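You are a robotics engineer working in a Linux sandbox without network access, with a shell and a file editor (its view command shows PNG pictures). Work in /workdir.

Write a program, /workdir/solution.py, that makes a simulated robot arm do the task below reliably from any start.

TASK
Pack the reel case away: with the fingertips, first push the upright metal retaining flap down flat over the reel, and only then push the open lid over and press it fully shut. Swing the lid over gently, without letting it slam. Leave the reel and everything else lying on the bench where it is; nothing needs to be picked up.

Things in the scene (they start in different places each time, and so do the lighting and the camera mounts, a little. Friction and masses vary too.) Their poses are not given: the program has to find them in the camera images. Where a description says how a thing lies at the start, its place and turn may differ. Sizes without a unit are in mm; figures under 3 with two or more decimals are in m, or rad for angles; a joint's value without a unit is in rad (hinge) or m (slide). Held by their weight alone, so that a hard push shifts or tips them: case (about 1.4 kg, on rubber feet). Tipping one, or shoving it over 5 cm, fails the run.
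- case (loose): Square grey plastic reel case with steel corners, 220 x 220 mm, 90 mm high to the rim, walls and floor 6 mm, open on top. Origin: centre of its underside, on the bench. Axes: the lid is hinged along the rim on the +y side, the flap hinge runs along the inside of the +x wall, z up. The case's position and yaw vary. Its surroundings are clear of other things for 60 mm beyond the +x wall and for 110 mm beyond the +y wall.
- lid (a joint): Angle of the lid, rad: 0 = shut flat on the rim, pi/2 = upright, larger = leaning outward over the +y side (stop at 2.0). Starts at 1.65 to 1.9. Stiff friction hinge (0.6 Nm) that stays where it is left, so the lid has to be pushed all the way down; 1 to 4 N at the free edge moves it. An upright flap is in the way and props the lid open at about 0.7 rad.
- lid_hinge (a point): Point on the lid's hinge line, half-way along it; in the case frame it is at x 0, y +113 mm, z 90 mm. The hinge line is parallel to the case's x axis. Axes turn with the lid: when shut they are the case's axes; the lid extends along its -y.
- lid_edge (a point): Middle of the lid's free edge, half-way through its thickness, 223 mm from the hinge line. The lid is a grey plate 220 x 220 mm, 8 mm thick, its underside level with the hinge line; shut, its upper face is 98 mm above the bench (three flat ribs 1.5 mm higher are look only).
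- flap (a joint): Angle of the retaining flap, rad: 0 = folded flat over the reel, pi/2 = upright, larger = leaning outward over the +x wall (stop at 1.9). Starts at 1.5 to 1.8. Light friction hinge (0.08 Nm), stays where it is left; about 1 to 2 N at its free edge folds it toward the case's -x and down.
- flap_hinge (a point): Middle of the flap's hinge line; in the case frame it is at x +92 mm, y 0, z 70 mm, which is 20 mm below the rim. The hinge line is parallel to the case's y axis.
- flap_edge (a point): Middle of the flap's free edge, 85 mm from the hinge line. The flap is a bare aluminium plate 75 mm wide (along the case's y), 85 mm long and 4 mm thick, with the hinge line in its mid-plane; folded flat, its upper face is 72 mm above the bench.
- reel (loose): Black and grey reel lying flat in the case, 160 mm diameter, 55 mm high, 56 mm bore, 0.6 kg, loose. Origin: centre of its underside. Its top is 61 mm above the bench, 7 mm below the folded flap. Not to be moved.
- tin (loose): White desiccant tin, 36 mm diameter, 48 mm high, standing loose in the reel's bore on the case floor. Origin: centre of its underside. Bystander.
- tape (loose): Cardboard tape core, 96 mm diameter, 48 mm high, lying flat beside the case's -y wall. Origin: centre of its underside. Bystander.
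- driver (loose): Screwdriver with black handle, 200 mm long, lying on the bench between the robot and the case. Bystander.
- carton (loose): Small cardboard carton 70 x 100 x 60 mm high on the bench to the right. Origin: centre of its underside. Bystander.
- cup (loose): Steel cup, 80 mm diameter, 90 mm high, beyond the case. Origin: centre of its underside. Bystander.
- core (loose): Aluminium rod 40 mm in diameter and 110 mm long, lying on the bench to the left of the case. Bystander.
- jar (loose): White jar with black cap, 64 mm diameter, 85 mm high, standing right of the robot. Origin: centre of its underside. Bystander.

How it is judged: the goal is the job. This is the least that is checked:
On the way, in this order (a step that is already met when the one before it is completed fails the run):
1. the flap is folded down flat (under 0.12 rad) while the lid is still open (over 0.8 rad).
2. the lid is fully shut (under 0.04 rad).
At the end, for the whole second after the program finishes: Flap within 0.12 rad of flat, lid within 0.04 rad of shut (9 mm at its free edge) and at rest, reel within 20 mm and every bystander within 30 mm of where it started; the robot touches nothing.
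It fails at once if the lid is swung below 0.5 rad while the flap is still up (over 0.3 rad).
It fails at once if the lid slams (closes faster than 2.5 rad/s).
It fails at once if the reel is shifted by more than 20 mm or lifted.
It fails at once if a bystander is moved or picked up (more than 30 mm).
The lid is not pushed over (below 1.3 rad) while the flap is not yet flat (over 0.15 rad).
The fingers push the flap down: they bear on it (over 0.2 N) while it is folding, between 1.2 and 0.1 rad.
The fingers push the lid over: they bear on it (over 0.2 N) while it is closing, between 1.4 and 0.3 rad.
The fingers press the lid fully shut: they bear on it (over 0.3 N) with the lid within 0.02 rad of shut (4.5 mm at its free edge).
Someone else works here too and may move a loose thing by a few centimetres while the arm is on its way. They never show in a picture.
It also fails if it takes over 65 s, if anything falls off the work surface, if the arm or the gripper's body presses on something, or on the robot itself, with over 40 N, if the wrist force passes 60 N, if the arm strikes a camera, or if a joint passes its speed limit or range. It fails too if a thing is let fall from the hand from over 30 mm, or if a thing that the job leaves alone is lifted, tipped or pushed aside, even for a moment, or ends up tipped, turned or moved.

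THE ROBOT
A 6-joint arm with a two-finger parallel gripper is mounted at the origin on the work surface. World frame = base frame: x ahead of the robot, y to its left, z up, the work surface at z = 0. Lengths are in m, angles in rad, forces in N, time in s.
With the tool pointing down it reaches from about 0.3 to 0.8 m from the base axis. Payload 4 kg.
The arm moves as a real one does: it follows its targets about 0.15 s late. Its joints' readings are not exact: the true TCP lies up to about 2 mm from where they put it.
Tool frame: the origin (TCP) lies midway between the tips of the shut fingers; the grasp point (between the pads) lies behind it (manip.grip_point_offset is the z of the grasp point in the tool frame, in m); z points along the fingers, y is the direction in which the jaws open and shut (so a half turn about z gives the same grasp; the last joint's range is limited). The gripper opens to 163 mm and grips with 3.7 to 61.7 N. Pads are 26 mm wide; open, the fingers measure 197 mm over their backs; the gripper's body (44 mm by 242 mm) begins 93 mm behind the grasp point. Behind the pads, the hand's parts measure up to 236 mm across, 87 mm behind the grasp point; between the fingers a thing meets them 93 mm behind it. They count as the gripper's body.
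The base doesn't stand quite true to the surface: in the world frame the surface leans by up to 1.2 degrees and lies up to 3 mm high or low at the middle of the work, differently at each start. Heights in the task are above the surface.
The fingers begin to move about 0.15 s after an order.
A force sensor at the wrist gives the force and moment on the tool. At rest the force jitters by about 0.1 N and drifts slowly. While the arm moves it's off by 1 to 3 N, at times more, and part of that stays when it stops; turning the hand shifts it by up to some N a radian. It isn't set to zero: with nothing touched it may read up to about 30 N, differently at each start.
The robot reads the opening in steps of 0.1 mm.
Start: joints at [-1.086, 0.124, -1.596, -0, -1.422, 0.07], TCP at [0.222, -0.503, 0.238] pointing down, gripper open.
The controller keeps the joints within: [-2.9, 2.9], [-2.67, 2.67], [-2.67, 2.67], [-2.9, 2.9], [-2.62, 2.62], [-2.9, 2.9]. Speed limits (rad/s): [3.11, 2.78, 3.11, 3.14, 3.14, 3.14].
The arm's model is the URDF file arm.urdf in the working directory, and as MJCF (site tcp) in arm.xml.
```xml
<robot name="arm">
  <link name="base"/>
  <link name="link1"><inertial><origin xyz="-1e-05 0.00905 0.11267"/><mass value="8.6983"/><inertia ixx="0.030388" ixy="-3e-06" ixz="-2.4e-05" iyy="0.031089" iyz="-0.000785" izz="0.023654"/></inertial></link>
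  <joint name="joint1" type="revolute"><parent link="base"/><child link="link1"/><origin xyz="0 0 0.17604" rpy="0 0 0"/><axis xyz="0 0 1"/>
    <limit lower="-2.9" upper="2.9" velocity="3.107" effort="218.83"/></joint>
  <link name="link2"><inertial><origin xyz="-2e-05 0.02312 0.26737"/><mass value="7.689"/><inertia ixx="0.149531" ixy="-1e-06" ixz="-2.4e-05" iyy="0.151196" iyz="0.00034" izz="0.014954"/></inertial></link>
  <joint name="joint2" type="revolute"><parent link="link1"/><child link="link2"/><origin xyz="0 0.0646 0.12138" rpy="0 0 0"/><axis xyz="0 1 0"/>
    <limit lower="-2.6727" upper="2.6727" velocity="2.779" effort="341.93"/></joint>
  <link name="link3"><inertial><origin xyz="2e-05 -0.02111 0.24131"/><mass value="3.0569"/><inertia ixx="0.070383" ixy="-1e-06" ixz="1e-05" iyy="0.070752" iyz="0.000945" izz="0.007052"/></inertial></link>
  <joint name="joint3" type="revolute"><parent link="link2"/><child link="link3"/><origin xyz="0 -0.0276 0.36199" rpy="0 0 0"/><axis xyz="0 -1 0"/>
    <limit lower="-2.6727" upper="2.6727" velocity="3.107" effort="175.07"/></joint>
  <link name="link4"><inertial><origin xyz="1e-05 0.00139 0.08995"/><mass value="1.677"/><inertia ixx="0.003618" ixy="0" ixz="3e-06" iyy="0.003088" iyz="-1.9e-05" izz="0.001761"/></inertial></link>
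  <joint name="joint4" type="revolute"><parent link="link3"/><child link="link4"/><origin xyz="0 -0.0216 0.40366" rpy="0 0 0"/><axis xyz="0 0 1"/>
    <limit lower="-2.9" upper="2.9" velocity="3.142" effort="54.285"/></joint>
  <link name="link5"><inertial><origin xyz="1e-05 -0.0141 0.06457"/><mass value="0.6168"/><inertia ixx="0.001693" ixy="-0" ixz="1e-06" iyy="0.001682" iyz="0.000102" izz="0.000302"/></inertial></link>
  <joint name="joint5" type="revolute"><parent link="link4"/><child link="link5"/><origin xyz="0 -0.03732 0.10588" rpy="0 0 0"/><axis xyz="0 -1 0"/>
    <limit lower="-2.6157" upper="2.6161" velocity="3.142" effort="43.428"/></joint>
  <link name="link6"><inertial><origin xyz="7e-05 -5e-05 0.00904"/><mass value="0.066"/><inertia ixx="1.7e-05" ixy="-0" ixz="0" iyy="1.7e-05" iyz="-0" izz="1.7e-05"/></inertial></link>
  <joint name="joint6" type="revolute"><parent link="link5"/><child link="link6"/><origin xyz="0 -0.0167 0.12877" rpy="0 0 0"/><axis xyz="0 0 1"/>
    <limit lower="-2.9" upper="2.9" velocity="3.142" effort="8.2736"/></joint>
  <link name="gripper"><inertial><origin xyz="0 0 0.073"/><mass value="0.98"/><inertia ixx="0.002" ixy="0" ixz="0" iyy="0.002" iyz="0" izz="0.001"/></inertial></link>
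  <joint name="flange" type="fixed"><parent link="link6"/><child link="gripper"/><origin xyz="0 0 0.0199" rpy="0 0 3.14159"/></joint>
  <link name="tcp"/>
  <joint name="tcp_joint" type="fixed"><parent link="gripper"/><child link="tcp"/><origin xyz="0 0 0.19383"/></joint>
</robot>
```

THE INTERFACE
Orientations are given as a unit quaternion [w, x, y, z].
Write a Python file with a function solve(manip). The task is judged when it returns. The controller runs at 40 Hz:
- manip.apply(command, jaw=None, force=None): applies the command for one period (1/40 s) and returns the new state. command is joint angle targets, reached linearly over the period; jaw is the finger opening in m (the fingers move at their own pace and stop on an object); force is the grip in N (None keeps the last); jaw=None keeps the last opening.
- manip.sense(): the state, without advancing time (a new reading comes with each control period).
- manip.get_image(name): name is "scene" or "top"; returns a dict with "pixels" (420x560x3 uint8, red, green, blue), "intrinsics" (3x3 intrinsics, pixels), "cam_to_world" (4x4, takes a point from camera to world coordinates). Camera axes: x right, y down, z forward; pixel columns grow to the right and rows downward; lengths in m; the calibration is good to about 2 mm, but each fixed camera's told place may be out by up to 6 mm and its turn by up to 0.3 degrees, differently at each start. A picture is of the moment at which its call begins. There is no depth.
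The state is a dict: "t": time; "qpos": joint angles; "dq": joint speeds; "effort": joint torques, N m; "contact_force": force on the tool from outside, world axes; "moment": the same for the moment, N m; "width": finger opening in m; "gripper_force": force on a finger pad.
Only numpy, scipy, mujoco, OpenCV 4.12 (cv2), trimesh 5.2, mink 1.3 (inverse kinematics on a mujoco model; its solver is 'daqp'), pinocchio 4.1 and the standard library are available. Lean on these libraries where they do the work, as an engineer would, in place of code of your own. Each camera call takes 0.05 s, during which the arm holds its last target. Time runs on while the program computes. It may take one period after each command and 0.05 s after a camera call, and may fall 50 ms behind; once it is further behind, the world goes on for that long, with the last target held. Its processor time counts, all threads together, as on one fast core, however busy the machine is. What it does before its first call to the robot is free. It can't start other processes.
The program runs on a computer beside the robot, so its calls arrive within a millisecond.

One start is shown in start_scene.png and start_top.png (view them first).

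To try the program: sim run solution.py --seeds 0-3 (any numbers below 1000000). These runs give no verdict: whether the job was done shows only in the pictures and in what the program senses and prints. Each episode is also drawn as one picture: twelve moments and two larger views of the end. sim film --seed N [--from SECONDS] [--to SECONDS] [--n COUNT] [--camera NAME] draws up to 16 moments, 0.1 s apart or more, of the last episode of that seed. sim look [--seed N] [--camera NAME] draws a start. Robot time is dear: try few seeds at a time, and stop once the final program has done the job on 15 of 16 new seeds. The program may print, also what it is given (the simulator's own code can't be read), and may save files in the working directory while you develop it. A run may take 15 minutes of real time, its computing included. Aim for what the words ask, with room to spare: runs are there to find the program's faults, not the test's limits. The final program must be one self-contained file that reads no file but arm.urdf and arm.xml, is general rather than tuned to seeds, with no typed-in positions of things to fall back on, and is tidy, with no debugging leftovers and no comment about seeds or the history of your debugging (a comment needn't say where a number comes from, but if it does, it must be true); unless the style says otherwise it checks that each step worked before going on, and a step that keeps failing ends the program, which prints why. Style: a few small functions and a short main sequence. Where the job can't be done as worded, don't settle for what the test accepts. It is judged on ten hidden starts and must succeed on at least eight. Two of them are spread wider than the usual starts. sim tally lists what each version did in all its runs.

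View /workdir/start_scene.png

View /workdir/start_top.png

```bash
cd /workdir; ls -la; cat arm.xml; sim --help; nproc
```

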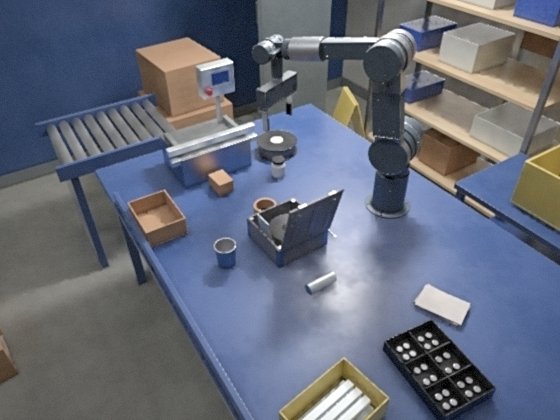

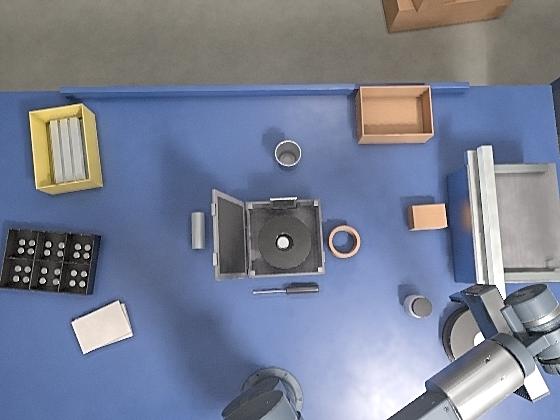

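```text
total 704
drwxr-xr-x  3 agent agent   4096 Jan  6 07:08 .
drwxr-xr-x 23 root  root    4096 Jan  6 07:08 ..
-rw-r--r--  1 agent agent   3061 Jan  1  1970 arm.urdf
-rw-r--r--  1 agent agent   2092 Jan  1  1970 arm.xml
drwxr-xr-x  2 agent agent   4096 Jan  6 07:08 pics
-rw-r--r--  1 agent agent 357681 Jan  1  1970 start_scene.png
-rw-r--r--  1 agent agent 336389 Jan  1  1970 start_top.png
<mujoco model="arm">
  <compiler angle="radian" eulerseq="XYZ"/>
  <worldbody>
    <body name="link1" pos="0 0 0.17604" euler="0 0 0">
      <joint name="joint1" axis="0 0 1" range="-2.9 2.9" armature="6.97"/>
      <inertial pos="-1e-05 0.00905 0.11267" mass="8.6983" fullinertia="0.030388 0.031089 0.023654 -3e-06 -2.4e-05 -0.000785"/>
      <body name="link2" pos="0 0.0646 0.12138" euler="0 0 0">
        <joint name="joint2" axis="0 1 0" range="-2.6727 2.6727" armature="19"/>
        <inertial pos="-2e-05 0.02312 0.26737" mass="7.689" fullinertia="0.149531 0.151196 0.014954 -1e-06 -2.4e-05 0.00034"/>
        <body name="link3" pos="0 -0.0276 0.36199" euler="0 0 0">
          <joint name="joint3" axis="0 -1 0" range="-2.6727 2.6727" armature="6.48"/>
          <inertial pos="2e-05 -0.02111 0.24131" mass="3.0569" fullinertia="0.070383 0.070752 0.007052 -1e-06 1e-05 0.000945"/>
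          <body name="link4" pos="0 -0.0216 0.40366" euler="0 0 0">
            <joint name="joint4" axis="0 0 1" range="-2.9 2.9" armature="0.36"/>
            <inertial pos="1e-05 0.00139 0.08995" mass="1.677" fullinertia="0.003618 0.003088 0.001761 0 3e-06 -1.9e-05"/>
            <body name="link5" pos="0 -0.03732 0.10588" euler="0 0 0">
              <joint name="joint5" axis="0 -1 0" range="-2.6157 2.6161" armature="0.337"/>
              <inertial pos="1e-05 -0.0141 0.06457" mass="0.6168" fullinertia="0.001693 0.001682 0.000302 -0 1e-06 0.000102"/>
              <body name="link6" pos="0 -0.0167 0.12877" euler="0 0 0">
                <joint name="joint6" axis="0 0 1" range="-2.9 2.9" armature="0.021"/>
                <inertial pos="7e-05 -5e-05 0.00904" mass="0.066" fullinertia="1.7e-05 1.7e-05 1.7e-05 -0 0 -0"/>
                <body name="gripper" pos="0 0 0.0199" euler="0 0 3.14159">
                  <inertial pos="0 0 0.073" mass="0.98" diaginertia="0.002 0.002 0.001"/>
                  <site name="tcp" pos="0 0 0.19383"/>
                </body>
              </body>
            </body>
          </body>
        </body>
      </body>
    </body>
  </worldbody>
</mujoco>usage: sim [-h] {run,look,film,tally} ...

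positional arguments:
  {run,look,film,tally}

options:
  -h, --help            show this help message and exit
4
```

```bash
cd /workdir; sim run --help; sim look --help; sim film --help; sim tally; ls pics
cat > cap.py <<'E'
import numpy as np, pickle, time, os
def solve(manip):
    d={n:manip.get_image(n) for n in ('top','scene')}
    d['top2']=manip.get_image('top')
    d['s']=manip.sense()
    print([a for a in dir(manip) if not a.startswith('_')], manip.grip_point_offset)
    print(d['s']); 
    for n in ('top','scene'): print(d[n]['intrinsics'], d[n]['cam_to_world'])
    os.makedirs('data',exist_ok=True)
    pickle.dump(d,open('data/%d.pkl'%len(os.listdir('data')),'wb'))
E
sim run cap.py --seeds 0-0; ls data pics
```

```text
usage: sim run [-h] [--seeds SEEDS] [--film] program

positional arguments:
  program

options:
  -h, --help     show this help message and exit
  --seeds SEEDS
  --film
usage: sim look [-h] [--seed SEED] [--camera CAMERA]

options:
  -h, --help       show this help message and exit
  --seed SEED
  --camera CAMERA
usage: sim film [-h] [--seed SEED] [--from START] [--to STOP] [--n N]
                [--camera CAMERA]

options:
  -h, --help       show this help message and exit
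  --seed SEED
  --from START
  --to STOP
  --n N
  --camera CAMERA
no runs yet
seed 0: ran (1.45 s)
  peaks (forces smoothed over 0.04 s; joint_speed as a share of its limit): {'wrist_N': 0.02, 'joint_speed': 0.0}
  printed:
    ['Unreachable', 'apply', 'get_image', 'grip_point_offset', 'sense'] -0.0115
    {'t': 0.15, 'qpos': array([-1.08568861e+00,  1.24345191e-01, -1.59704954e+00,  5.43537999e-05,
           -1.42180999e+00,  7.02995516e-02]), 'dq': array([-7.61952207e-04, -4.35097365e-04, -1.21774453e-03,  2.56277325e-04,
           -4.34238962e-04,  2.38938827e-06]), 'effort': array([-2.10738381e-01, -2.84981561e+01,  2.35419794e+01, -8.50123589e-01,
            3.81477809e-02,  8.23729424e-03]), 'contact_force': array([ 2.89226755,  5.29224545, -8.79573187]), 'moment': array([ 0.16909239, -0.01113101,  0.04229798]), 'gripper_force': 0.0, 'width': 0.16332}
    [[422.74945376   0.         282.48639823]
     [  0.         422.74945376 210.2017673 ]
     [  0.           0.           1.        ]] [[-0.00732364 -0.98943136  0.14481691  0.36672531]
     [-0.99993073  0.00858059  0.00805687 -0.05817922]
     [-0.00921434 -0.14474788 -0.98942567  1.32391403]
     [ 0.          0.          0.          1.        ]]
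    [[467.15309072   0.         272.14712358]
     [  0.         467.15309072 208.20157965]
     [  0.           0.           1.        ]] [[-0.8596166   0.31693941 -0.40076016  1.1835422 ]
     [ 0.51073297  0.55531662 -0.65633474  1.06615104]
     [ 0.01453043 -0.76887767 -0.63923079  1.25324447]
     [ 0.          0.          0.          1.        ]]
1 run
data:
0.pkl

pics:
```

```bash
cd /workdir; sed -i '/print/d' cap.py; sed -i "/for n in ('top','scene'): *$/d" cap.py; cat cap.py; sim run cap.py --seeds 1-11 | grep seed; ls data pics
cat > mont.py <<'E'
import pickle,cv2,numpy as np
def pr(d,p):
    T=np.linalg.inv(d['cam_to_world']);q=d['intrinsics']@(T[:3,:3]@p+T[:3,3]);return q[:2]/q[2]
for n,h in(('top',100),('scene',100)):
  ims=[]
  for i in range(12):
    d=pickle.load(open(f'data/{i}.pkl','rb'))[n]
    u,v=pr(d,np.array([.53,0,.08])).astype(int)
    ims.append(cv2.resize(d['pixels'][v-h:v+h,u-h:u+h,::-1],None,fx=2.4,fy=2.4,interpolation=cv2.INTER_CUBIC))
  cv2.imwrite(f'm_{n}.png',np.vstack([np.hstack(ims[i:i+4]) for i in(0,4,8)]))
E
python3 mont.py
```

View /workdir/m_top.png

View /workdir/m_scene.png

```text
import numpy as np, pickle, time, os
def solve(manip):
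    d={n:manip.get_image(n) for n in ('top','scene')}
    d['top2']=manip.get_image('top')
    d['s']=manip.sense()
    os.makedirs('data',exist_ok=True)
    pickle.dump(d,open('data/%d.pkl'%len(os.listdir('data')),'wb'))
seed 1: ran (1.45 s)
seed 2: ran (1.45 s)
seed 3: ran (1.45 s)
seed 4: ran (1.45 s)
seed 5: ran (1.45 s)
seed 6: ran (1.45 s)
seed 7: ran (1.45 s)
seed 8: ran (1.45 s)
seed 9: ran (1.45 s)
seed 10: ran (1.45 s)
seed 11: ran (1.45 s)
data:
0.pkl
1.pkl
10.pkl
11.pkl
2.pkl
3.pkl
4.pkl
5.pkl
6.pkl
7.pkl
8.pkl
9.pkl

pics:
```

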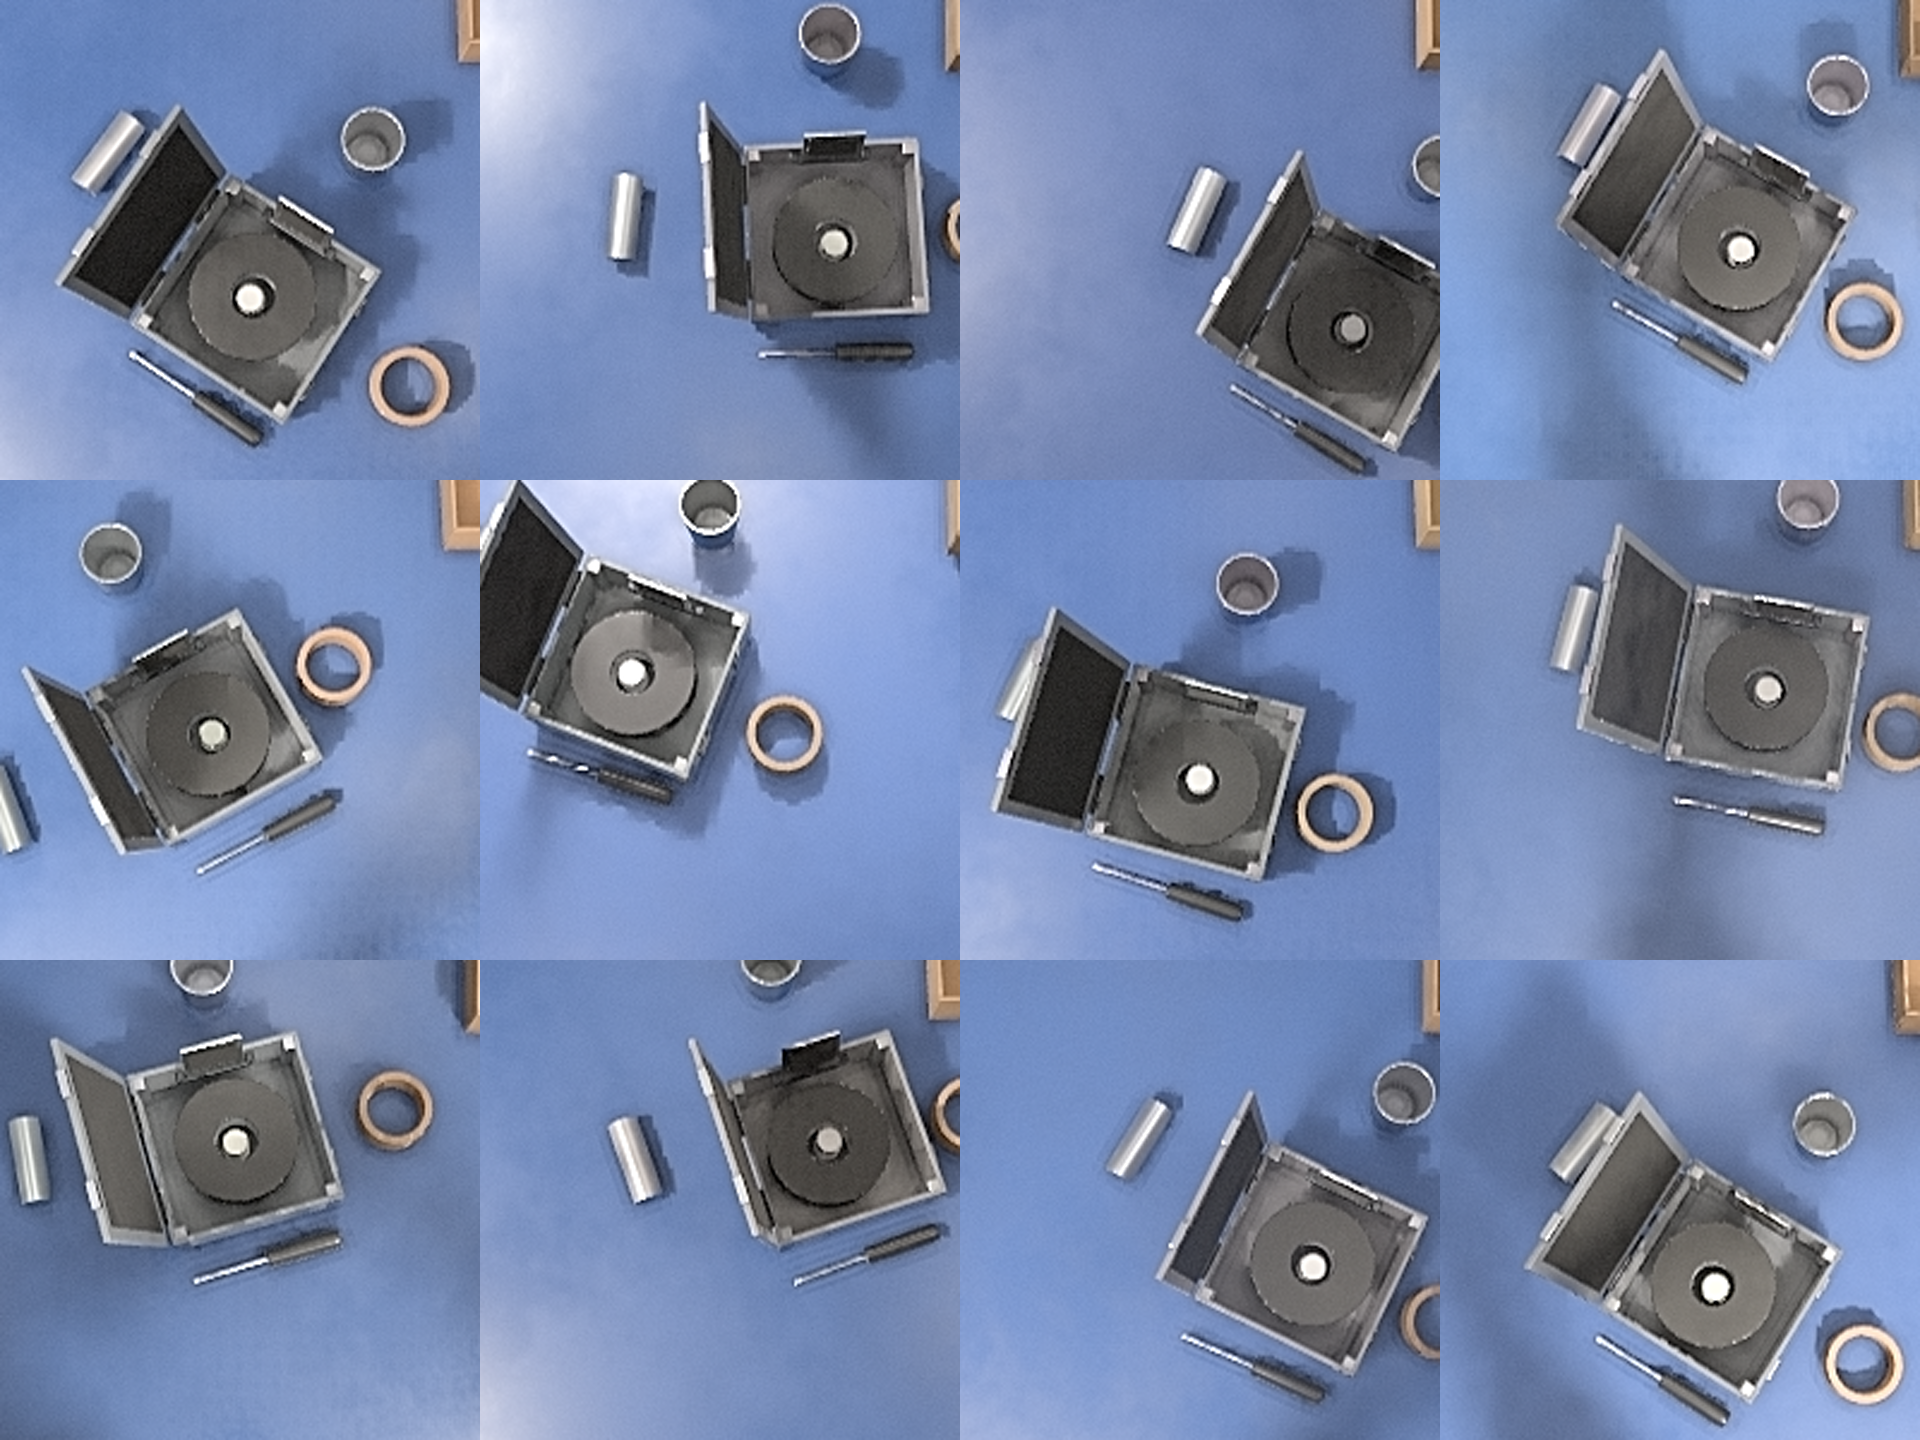

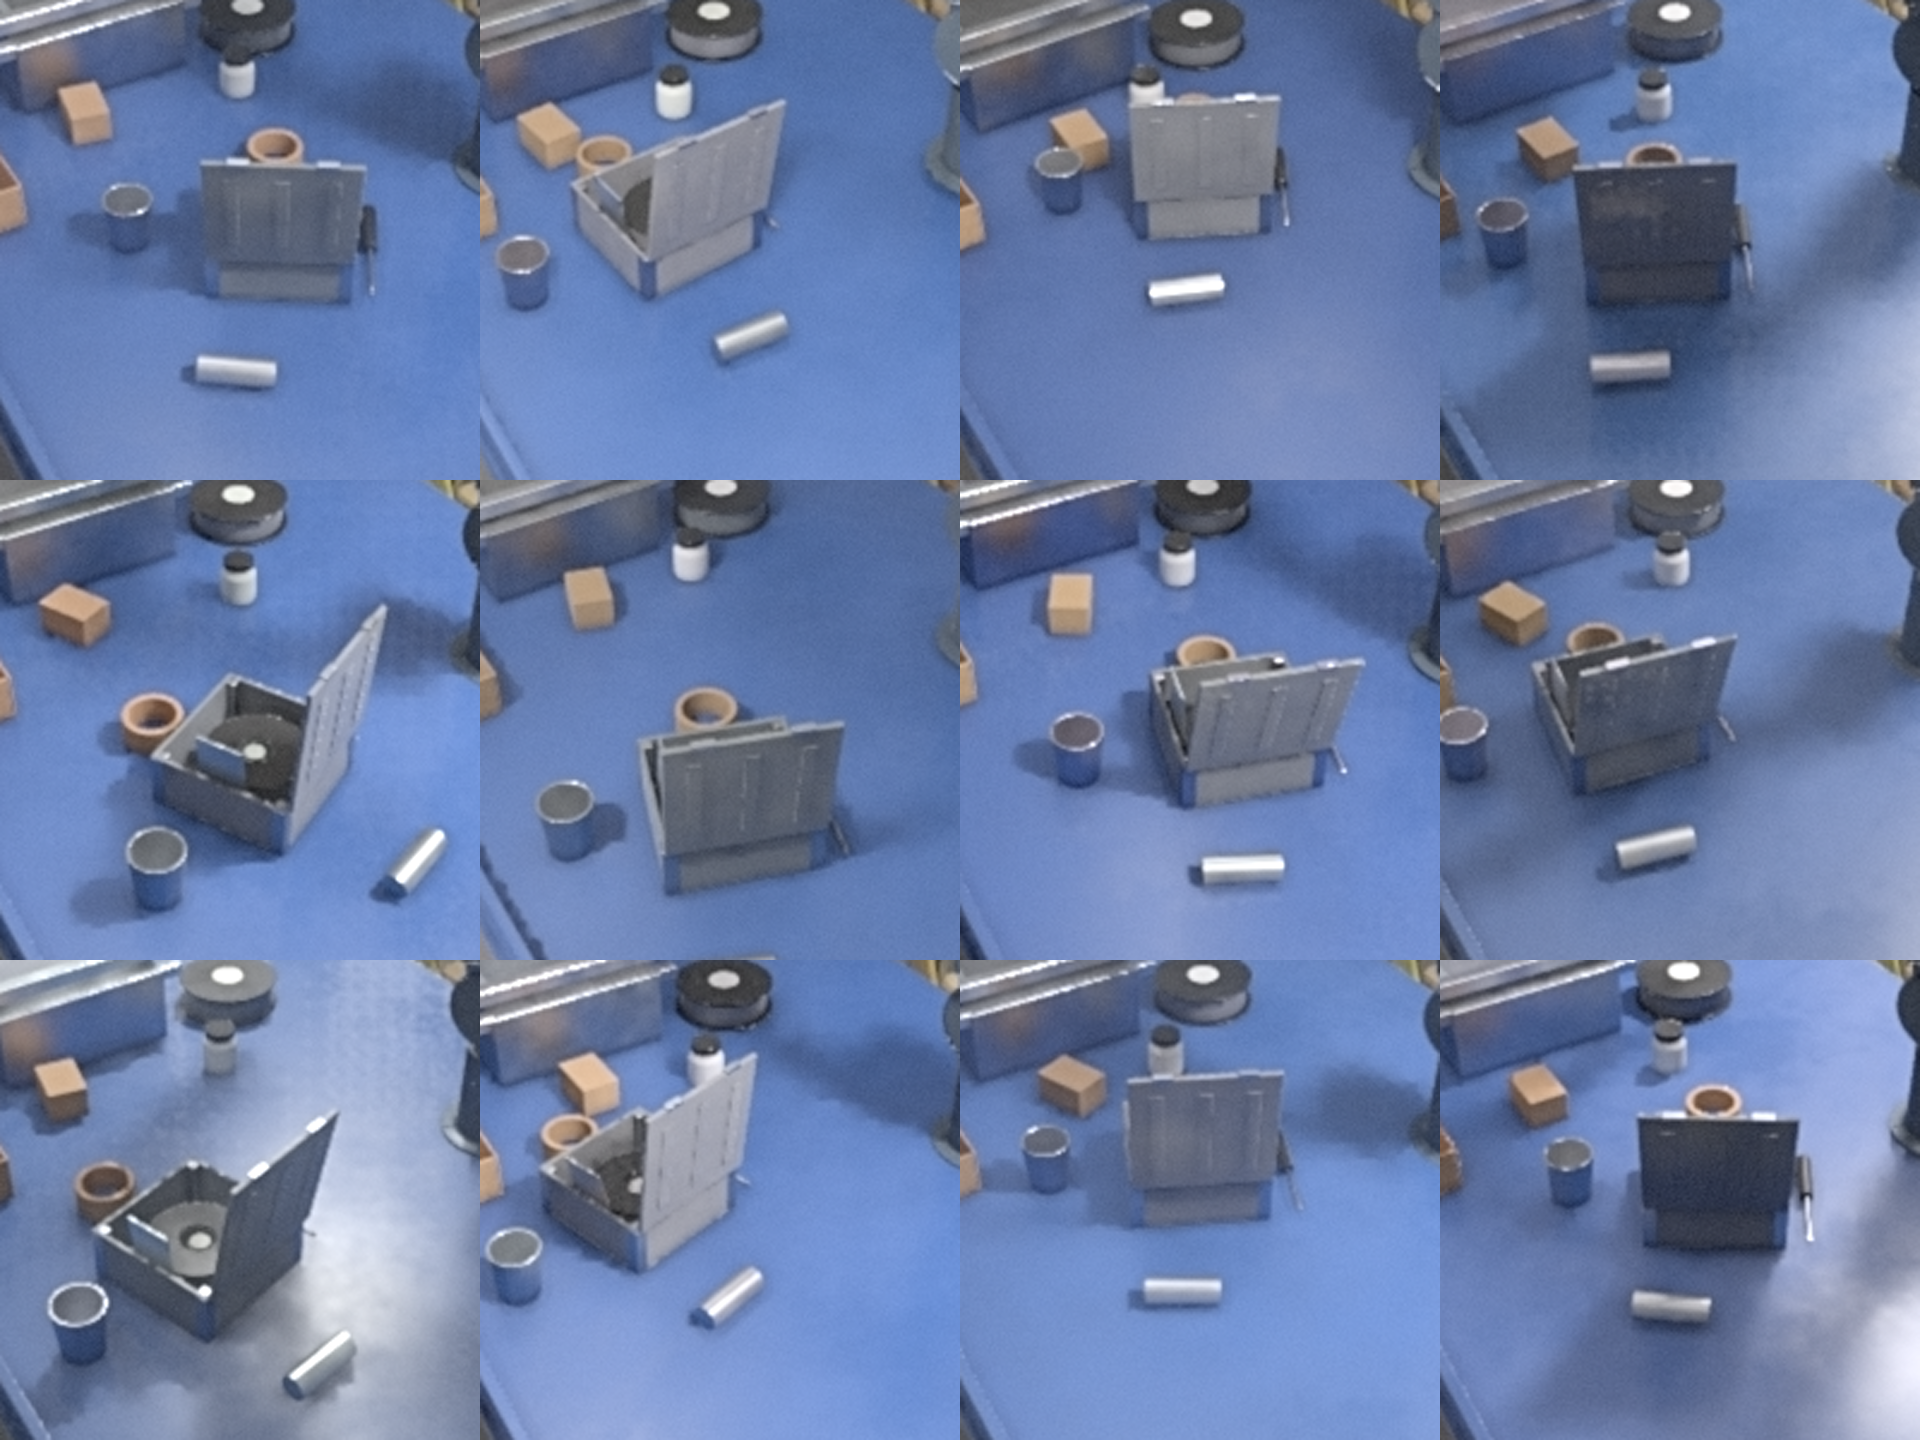

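```bash
cd /workdir; cat > solution.py <<'E'
"""Pack the reel case away: fold the retaining flap flat, then swing the lid shut."""
import cv2
import mink
import mujoco
import numpy as np
from scipy.spatial.transform import Rotation

DT = 1 / 40
CAMERAS = ("top", "scene")

# The case, in its own frame (m).
HALF, RIM, WALL = 0.110, 0.090, 0.006
LID_HINGE = np.array([0.0, 0.113, 0.090])
LID_LENGTH, LID_THICK = 0.223, 0.008
FLAP_HINGE = np.array([0.092, 0.0, 0.070])
FLAP_LENGTH, FLAP_HALF_WIDTH, FLAP_THICK = 0.085, 0.0375, 0.004

# A case state is a vector; DU, DV is the pixel offset of the scene camera against the top one.
X, Y, YAW, LID, FLAP, DU, DV = range(7)
BOX_PART, LID_PART, FLAP_PART = range(3)


class Failure(Exception):
    """A step did not work."""


# ---------------------------------------------------------------- case model

def rectangle(xs, ys, z):
    corners = [(xs[0], ys[0], z), (xs[1], ys[0], z), (xs[1], ys[1], z), (xs[0], ys[1], z)]
    return [(corners[i - 1], corners[i]) for i in range(4)]


def edge_samples(spacing=0.012):
    """Points along the case's edges, each in its part's frame: (part, point, direction)."""
    outer, inner, lid_y = (-HALF, HALF), (WALL - HALF, HALF - WALL), (-LID_LENGTH, -0.003)
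    edges = {
        BOX_PART: rectangle(outer, outer, RIM) + rectangle(inner, inner, RIM) + rectangle(outer, outer, 0.003)
        + [((x, y, 0), (x, y, RIM)) for x in outer for y in outer],
        LID_PART: rectangle(outer, lid_y, 0) + rectangle(outer, lid_y, LID_THICK),
        FLAP_PART: rectangle((-FLAP_LENGTH, 0), (-FLAP_HALF_WIDTH, FLAP_HALF_WIDTH), 0),
    }
    rows = []
    for part, segments in edges.items():
        for a, b in np.array(segments, float):
            length = np.linalg.norm(b - a)
            n = round(length / spacing)
            rows += [(part, a + (b - a) * (i + 0.5) / n, (b - a) / length) for i in range(n)]
    return tuple(np.array(column) for column in zip(*rows))


PARTS, POINTS, TANGENTS = edge_samples()


def turn(axis, angles):
    return Rotation.from_rotvec(np.outer(angles, axis)).as_matrix()


def part_poses(states):
    """World rotations (n, 3, 3, 3) and origins (n, 3, 3) of box, lid and flap for n states."""
    box = turn((0, 0, 1), states[:, YAW])
    origin = np.c_[states[:, :2], np.zeros(len(states))]
    rotations = [box, box @ turn((-1, 0, 0), states[:, LID]), box @ turn((0, 1, 0), states[:, FLAP])]
    return np.stack(rotations, 1), np.stack([origin, origin + box @ LID_HINGE, origin + box @ FLAP_HINGE], 1)


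def world_edges(states, chosen):
    """World points and directions of the chosen edge samples for n states."""
    rotations, origins = part_poses(states)
    points, tangents = [], []
    for part in (BOX_PART, LID_PART, FLAP_PART):
        mine, to_world = chosen & (PARTS == part), rotations[:, part].transpose(0, 2, 1)
        points.append(POINTS[mine] @ to_world + origins[:, part, None])
        tangents.append(TANGENTS[mine] @ to_world)
    return np.concatenate(points, 1), np.concatenate(tangents, 1)


def occluder_model():
    """The arm, with generous hulls, and the case's three parts: everything that can hide an edge."""
    spec = mujoco.MjSpec.from_file("arm.xml")
    box, capsule = mujoco.mjtGeom.mjGEOM_BOX, mujoco.mjtGeom.mjGEOM_CAPSULE
    for link, length, radius in [("link1", 0.12, 0.11), ("link2", 0.36, 0.10), ("link3", 0.40, 0.075),
                                 ("link4", 0.11, 0.07), ("link5", 0.11, 0.065)]:
        spec.body(link).add_geom(type=capsule, fromto=[0, 0, 0, 0, 0, length], size=[radius, 0, 0])
    spec.body("gripper").add_geom(type=box, pos=[0, 0, 0.05], size=[0.03, 0.13, 0.06])
    spec.body("gripper").add_geom(type=box, pos=[0, 0, 0.15], size=[0.02, 0.03, 0.05])
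    case, lid, flap = (spec.worldbody.add_body(mocap=True) for _ in range(3))
    for side in (-HALF + WALL / 2, HALF - WALL / 2):
        case.add_geom(type=box, pos=[side, 0, RIM / 2], size=[WALL / 2, HALF, RIM / 2])
        case.add_geom(type=box, pos=[0, side, RIM / 2], size=[HALF, WALL / 2, RIM / 2])
    case.add_geom(type=box, pos=[0, 0, 0.01], size=[HALF, HALF, 0.01])
    lid.add_geom(type=box, pos=[0, HALF - LID_LENGTH, LID_THICK / 2], size=[HALF, HALF, LID_THICK / 2])
    flap.add_geom(type=box, pos=[-FLAP_LENGTH / 2, 0, 0], size=[FLAP_LENGTH / 2, FLAP_HALF_WIDTH, 0.0005])
    return spec.compile()


OCCLUDERS = occluder_model()


# ---------------------------------------------------------------- vision

class View:
    """One camera picture, able to say how well case states match its edges."""

    def __init__(self, manip, name):
        shots = [manip.get_image(name) for _ in range(2)]
        self.name, self.joints = name, manip.sense()["qpos"]
        self.eye = shots[0]["cam_to_world"][:3, 3]
        self.matrix = shots[0]["intrinsics"] @ np.linalg.inv(shots[0]["cam_to_world"])[:3]
        log = np.log(np.mean([shot["pixels"] for shot in shots], 0) + 25).astype(np.float32)
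        self.channels = np.dstack([log.mean(2), 2 * (log[..., 2] - log[..., 0])])  # brightness, blueness
        self.gradients = {blur: self.gradient(blur) for blur in (1.8, 0.7)}
        self.scratch = mujoco.MjData(OCCLUDERS)

    def gradient(self, blur):
        smooth = cv2.GaussianBlur(self.channels, (0, 0), blur) * (blur + 0.7) / 8
        return np.dstack([cv2.Sobel(smooth, -1, 1, 0), cv2.Sobel(smooth, -1, 0, 1)])

    def project(self, points):
        image = points @ self.matrix[:, :3].T + self.matrix[:, 3]
        return (image[..., :2] / image[..., 2:]).astype(np.float32)

    def visible(self, state):
        """Which edge samples neither the arm nor the case itself hides."""
        rotations, origins = part_poses(state[None])
        data = self.scratch
        data.qpos[:], data.mocap_pos[:] = self.joints, origins[0]
        data.mocap_quat[:] = Rotation.from_matrix(rotations[0]).as_quat()[:, [3, 0, 1, 2]]
        mujoco.mj_kinematics(OCCLUDERS, data)
        rays = world_edges(state[None], PARTS >= 0)[0][0] - self.eye
        geom = np.zeros(1, np.int32)
        hits = np.array([mujoco.mj_ray(OCCLUDERS, data, self.eye, ray, None, 1, -1, geom) for ray in rays])
        return (hits < 0) | (hits > 0.998)

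    def support(self, points, tangents, blur, offset=0):
        """Per point, how clearly (-1 to 1) the picture shows an edge in that direction."""
        pixels = self.project(points)
        along = self.project(points + 0.01 * tangents) - pixels
        along /= np.linalg.norm(along, axis=-1, keepdims=True) + 1e-6
        g = cv2.remap(self.gradients[blur], (pixels + offset).astype(np.float32), None, cv2.INTER_LINEAR)
        u, v = along[..., 0], along[..., 1]
        across = np.hypot(g[..., 0] * v - g[..., 2] * u, g[..., 1] * v - g[..., 3] * u)
        lengthwise = np.hypot(g[..., 0] * u + g[..., 2] * v, g[..., 1] * u + g[..., 3] * v)
        return (across - lengthwise) / (across + lengthwise + 0.12)

    def match(self, states, chosen, blur):
        """Summed support of the chosen edge samples, per state."""
        if not chosen.any():
            return np.zeros(len(states))
        offset = states[:, None, [DU, DV]] if self.name == "scene" else 0
        return self.support(*world_edges(states, chosen), blur, offset).sum(1)
E
cat > zoom.py <<'E'
import pickle,cv2,numpy as np
ims=[]
for i,(u,v) in ((0,(0,0)),(8,(0,0)),(1,(0,0)),(7,(0,0))):
    d=pickle.load(open(f'data/{i}.pkl','rb'))
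    T=np.linalg.inv(d['top']['cam_to_world']);q=d['top']['intrinsics']@(T[:3,:3]@[.53,0,.08]+T[:3,3]);u,v=(q[:2]/q[2]).astype(int)
    u+={0:-5,8:-15,1:35,7:20}[i];v+={0:10,8:-25,1:-5,7:-20}[i]
    im=(d['top']['pixels']/2+d['top2']['pixels']/2).astype(np.uint8)
    print(np.std(d['top']['pixels']*1.-d['top2']['pixels']))
    ims.append(cv2.resize(im[v-70:v+70,u-70:u+70,::-1],None,fx=6,fy=6,interpolation=cv2.INTER_CUBIC))
cv2.imwrite('z.png',np.vstack([np.hstack(ims[:2]),np.hstack(ims[2:])]))
E
python3 zoom.py; python3 -c "import solution,mujoco;print(mujoco.__version__,len(solution.PARTS))"
```

View /workdir/z.png

```text
2.922914816821051
2.9670445110238868
2.9318341667060634
2.772507716492153
3.10.0 414
```

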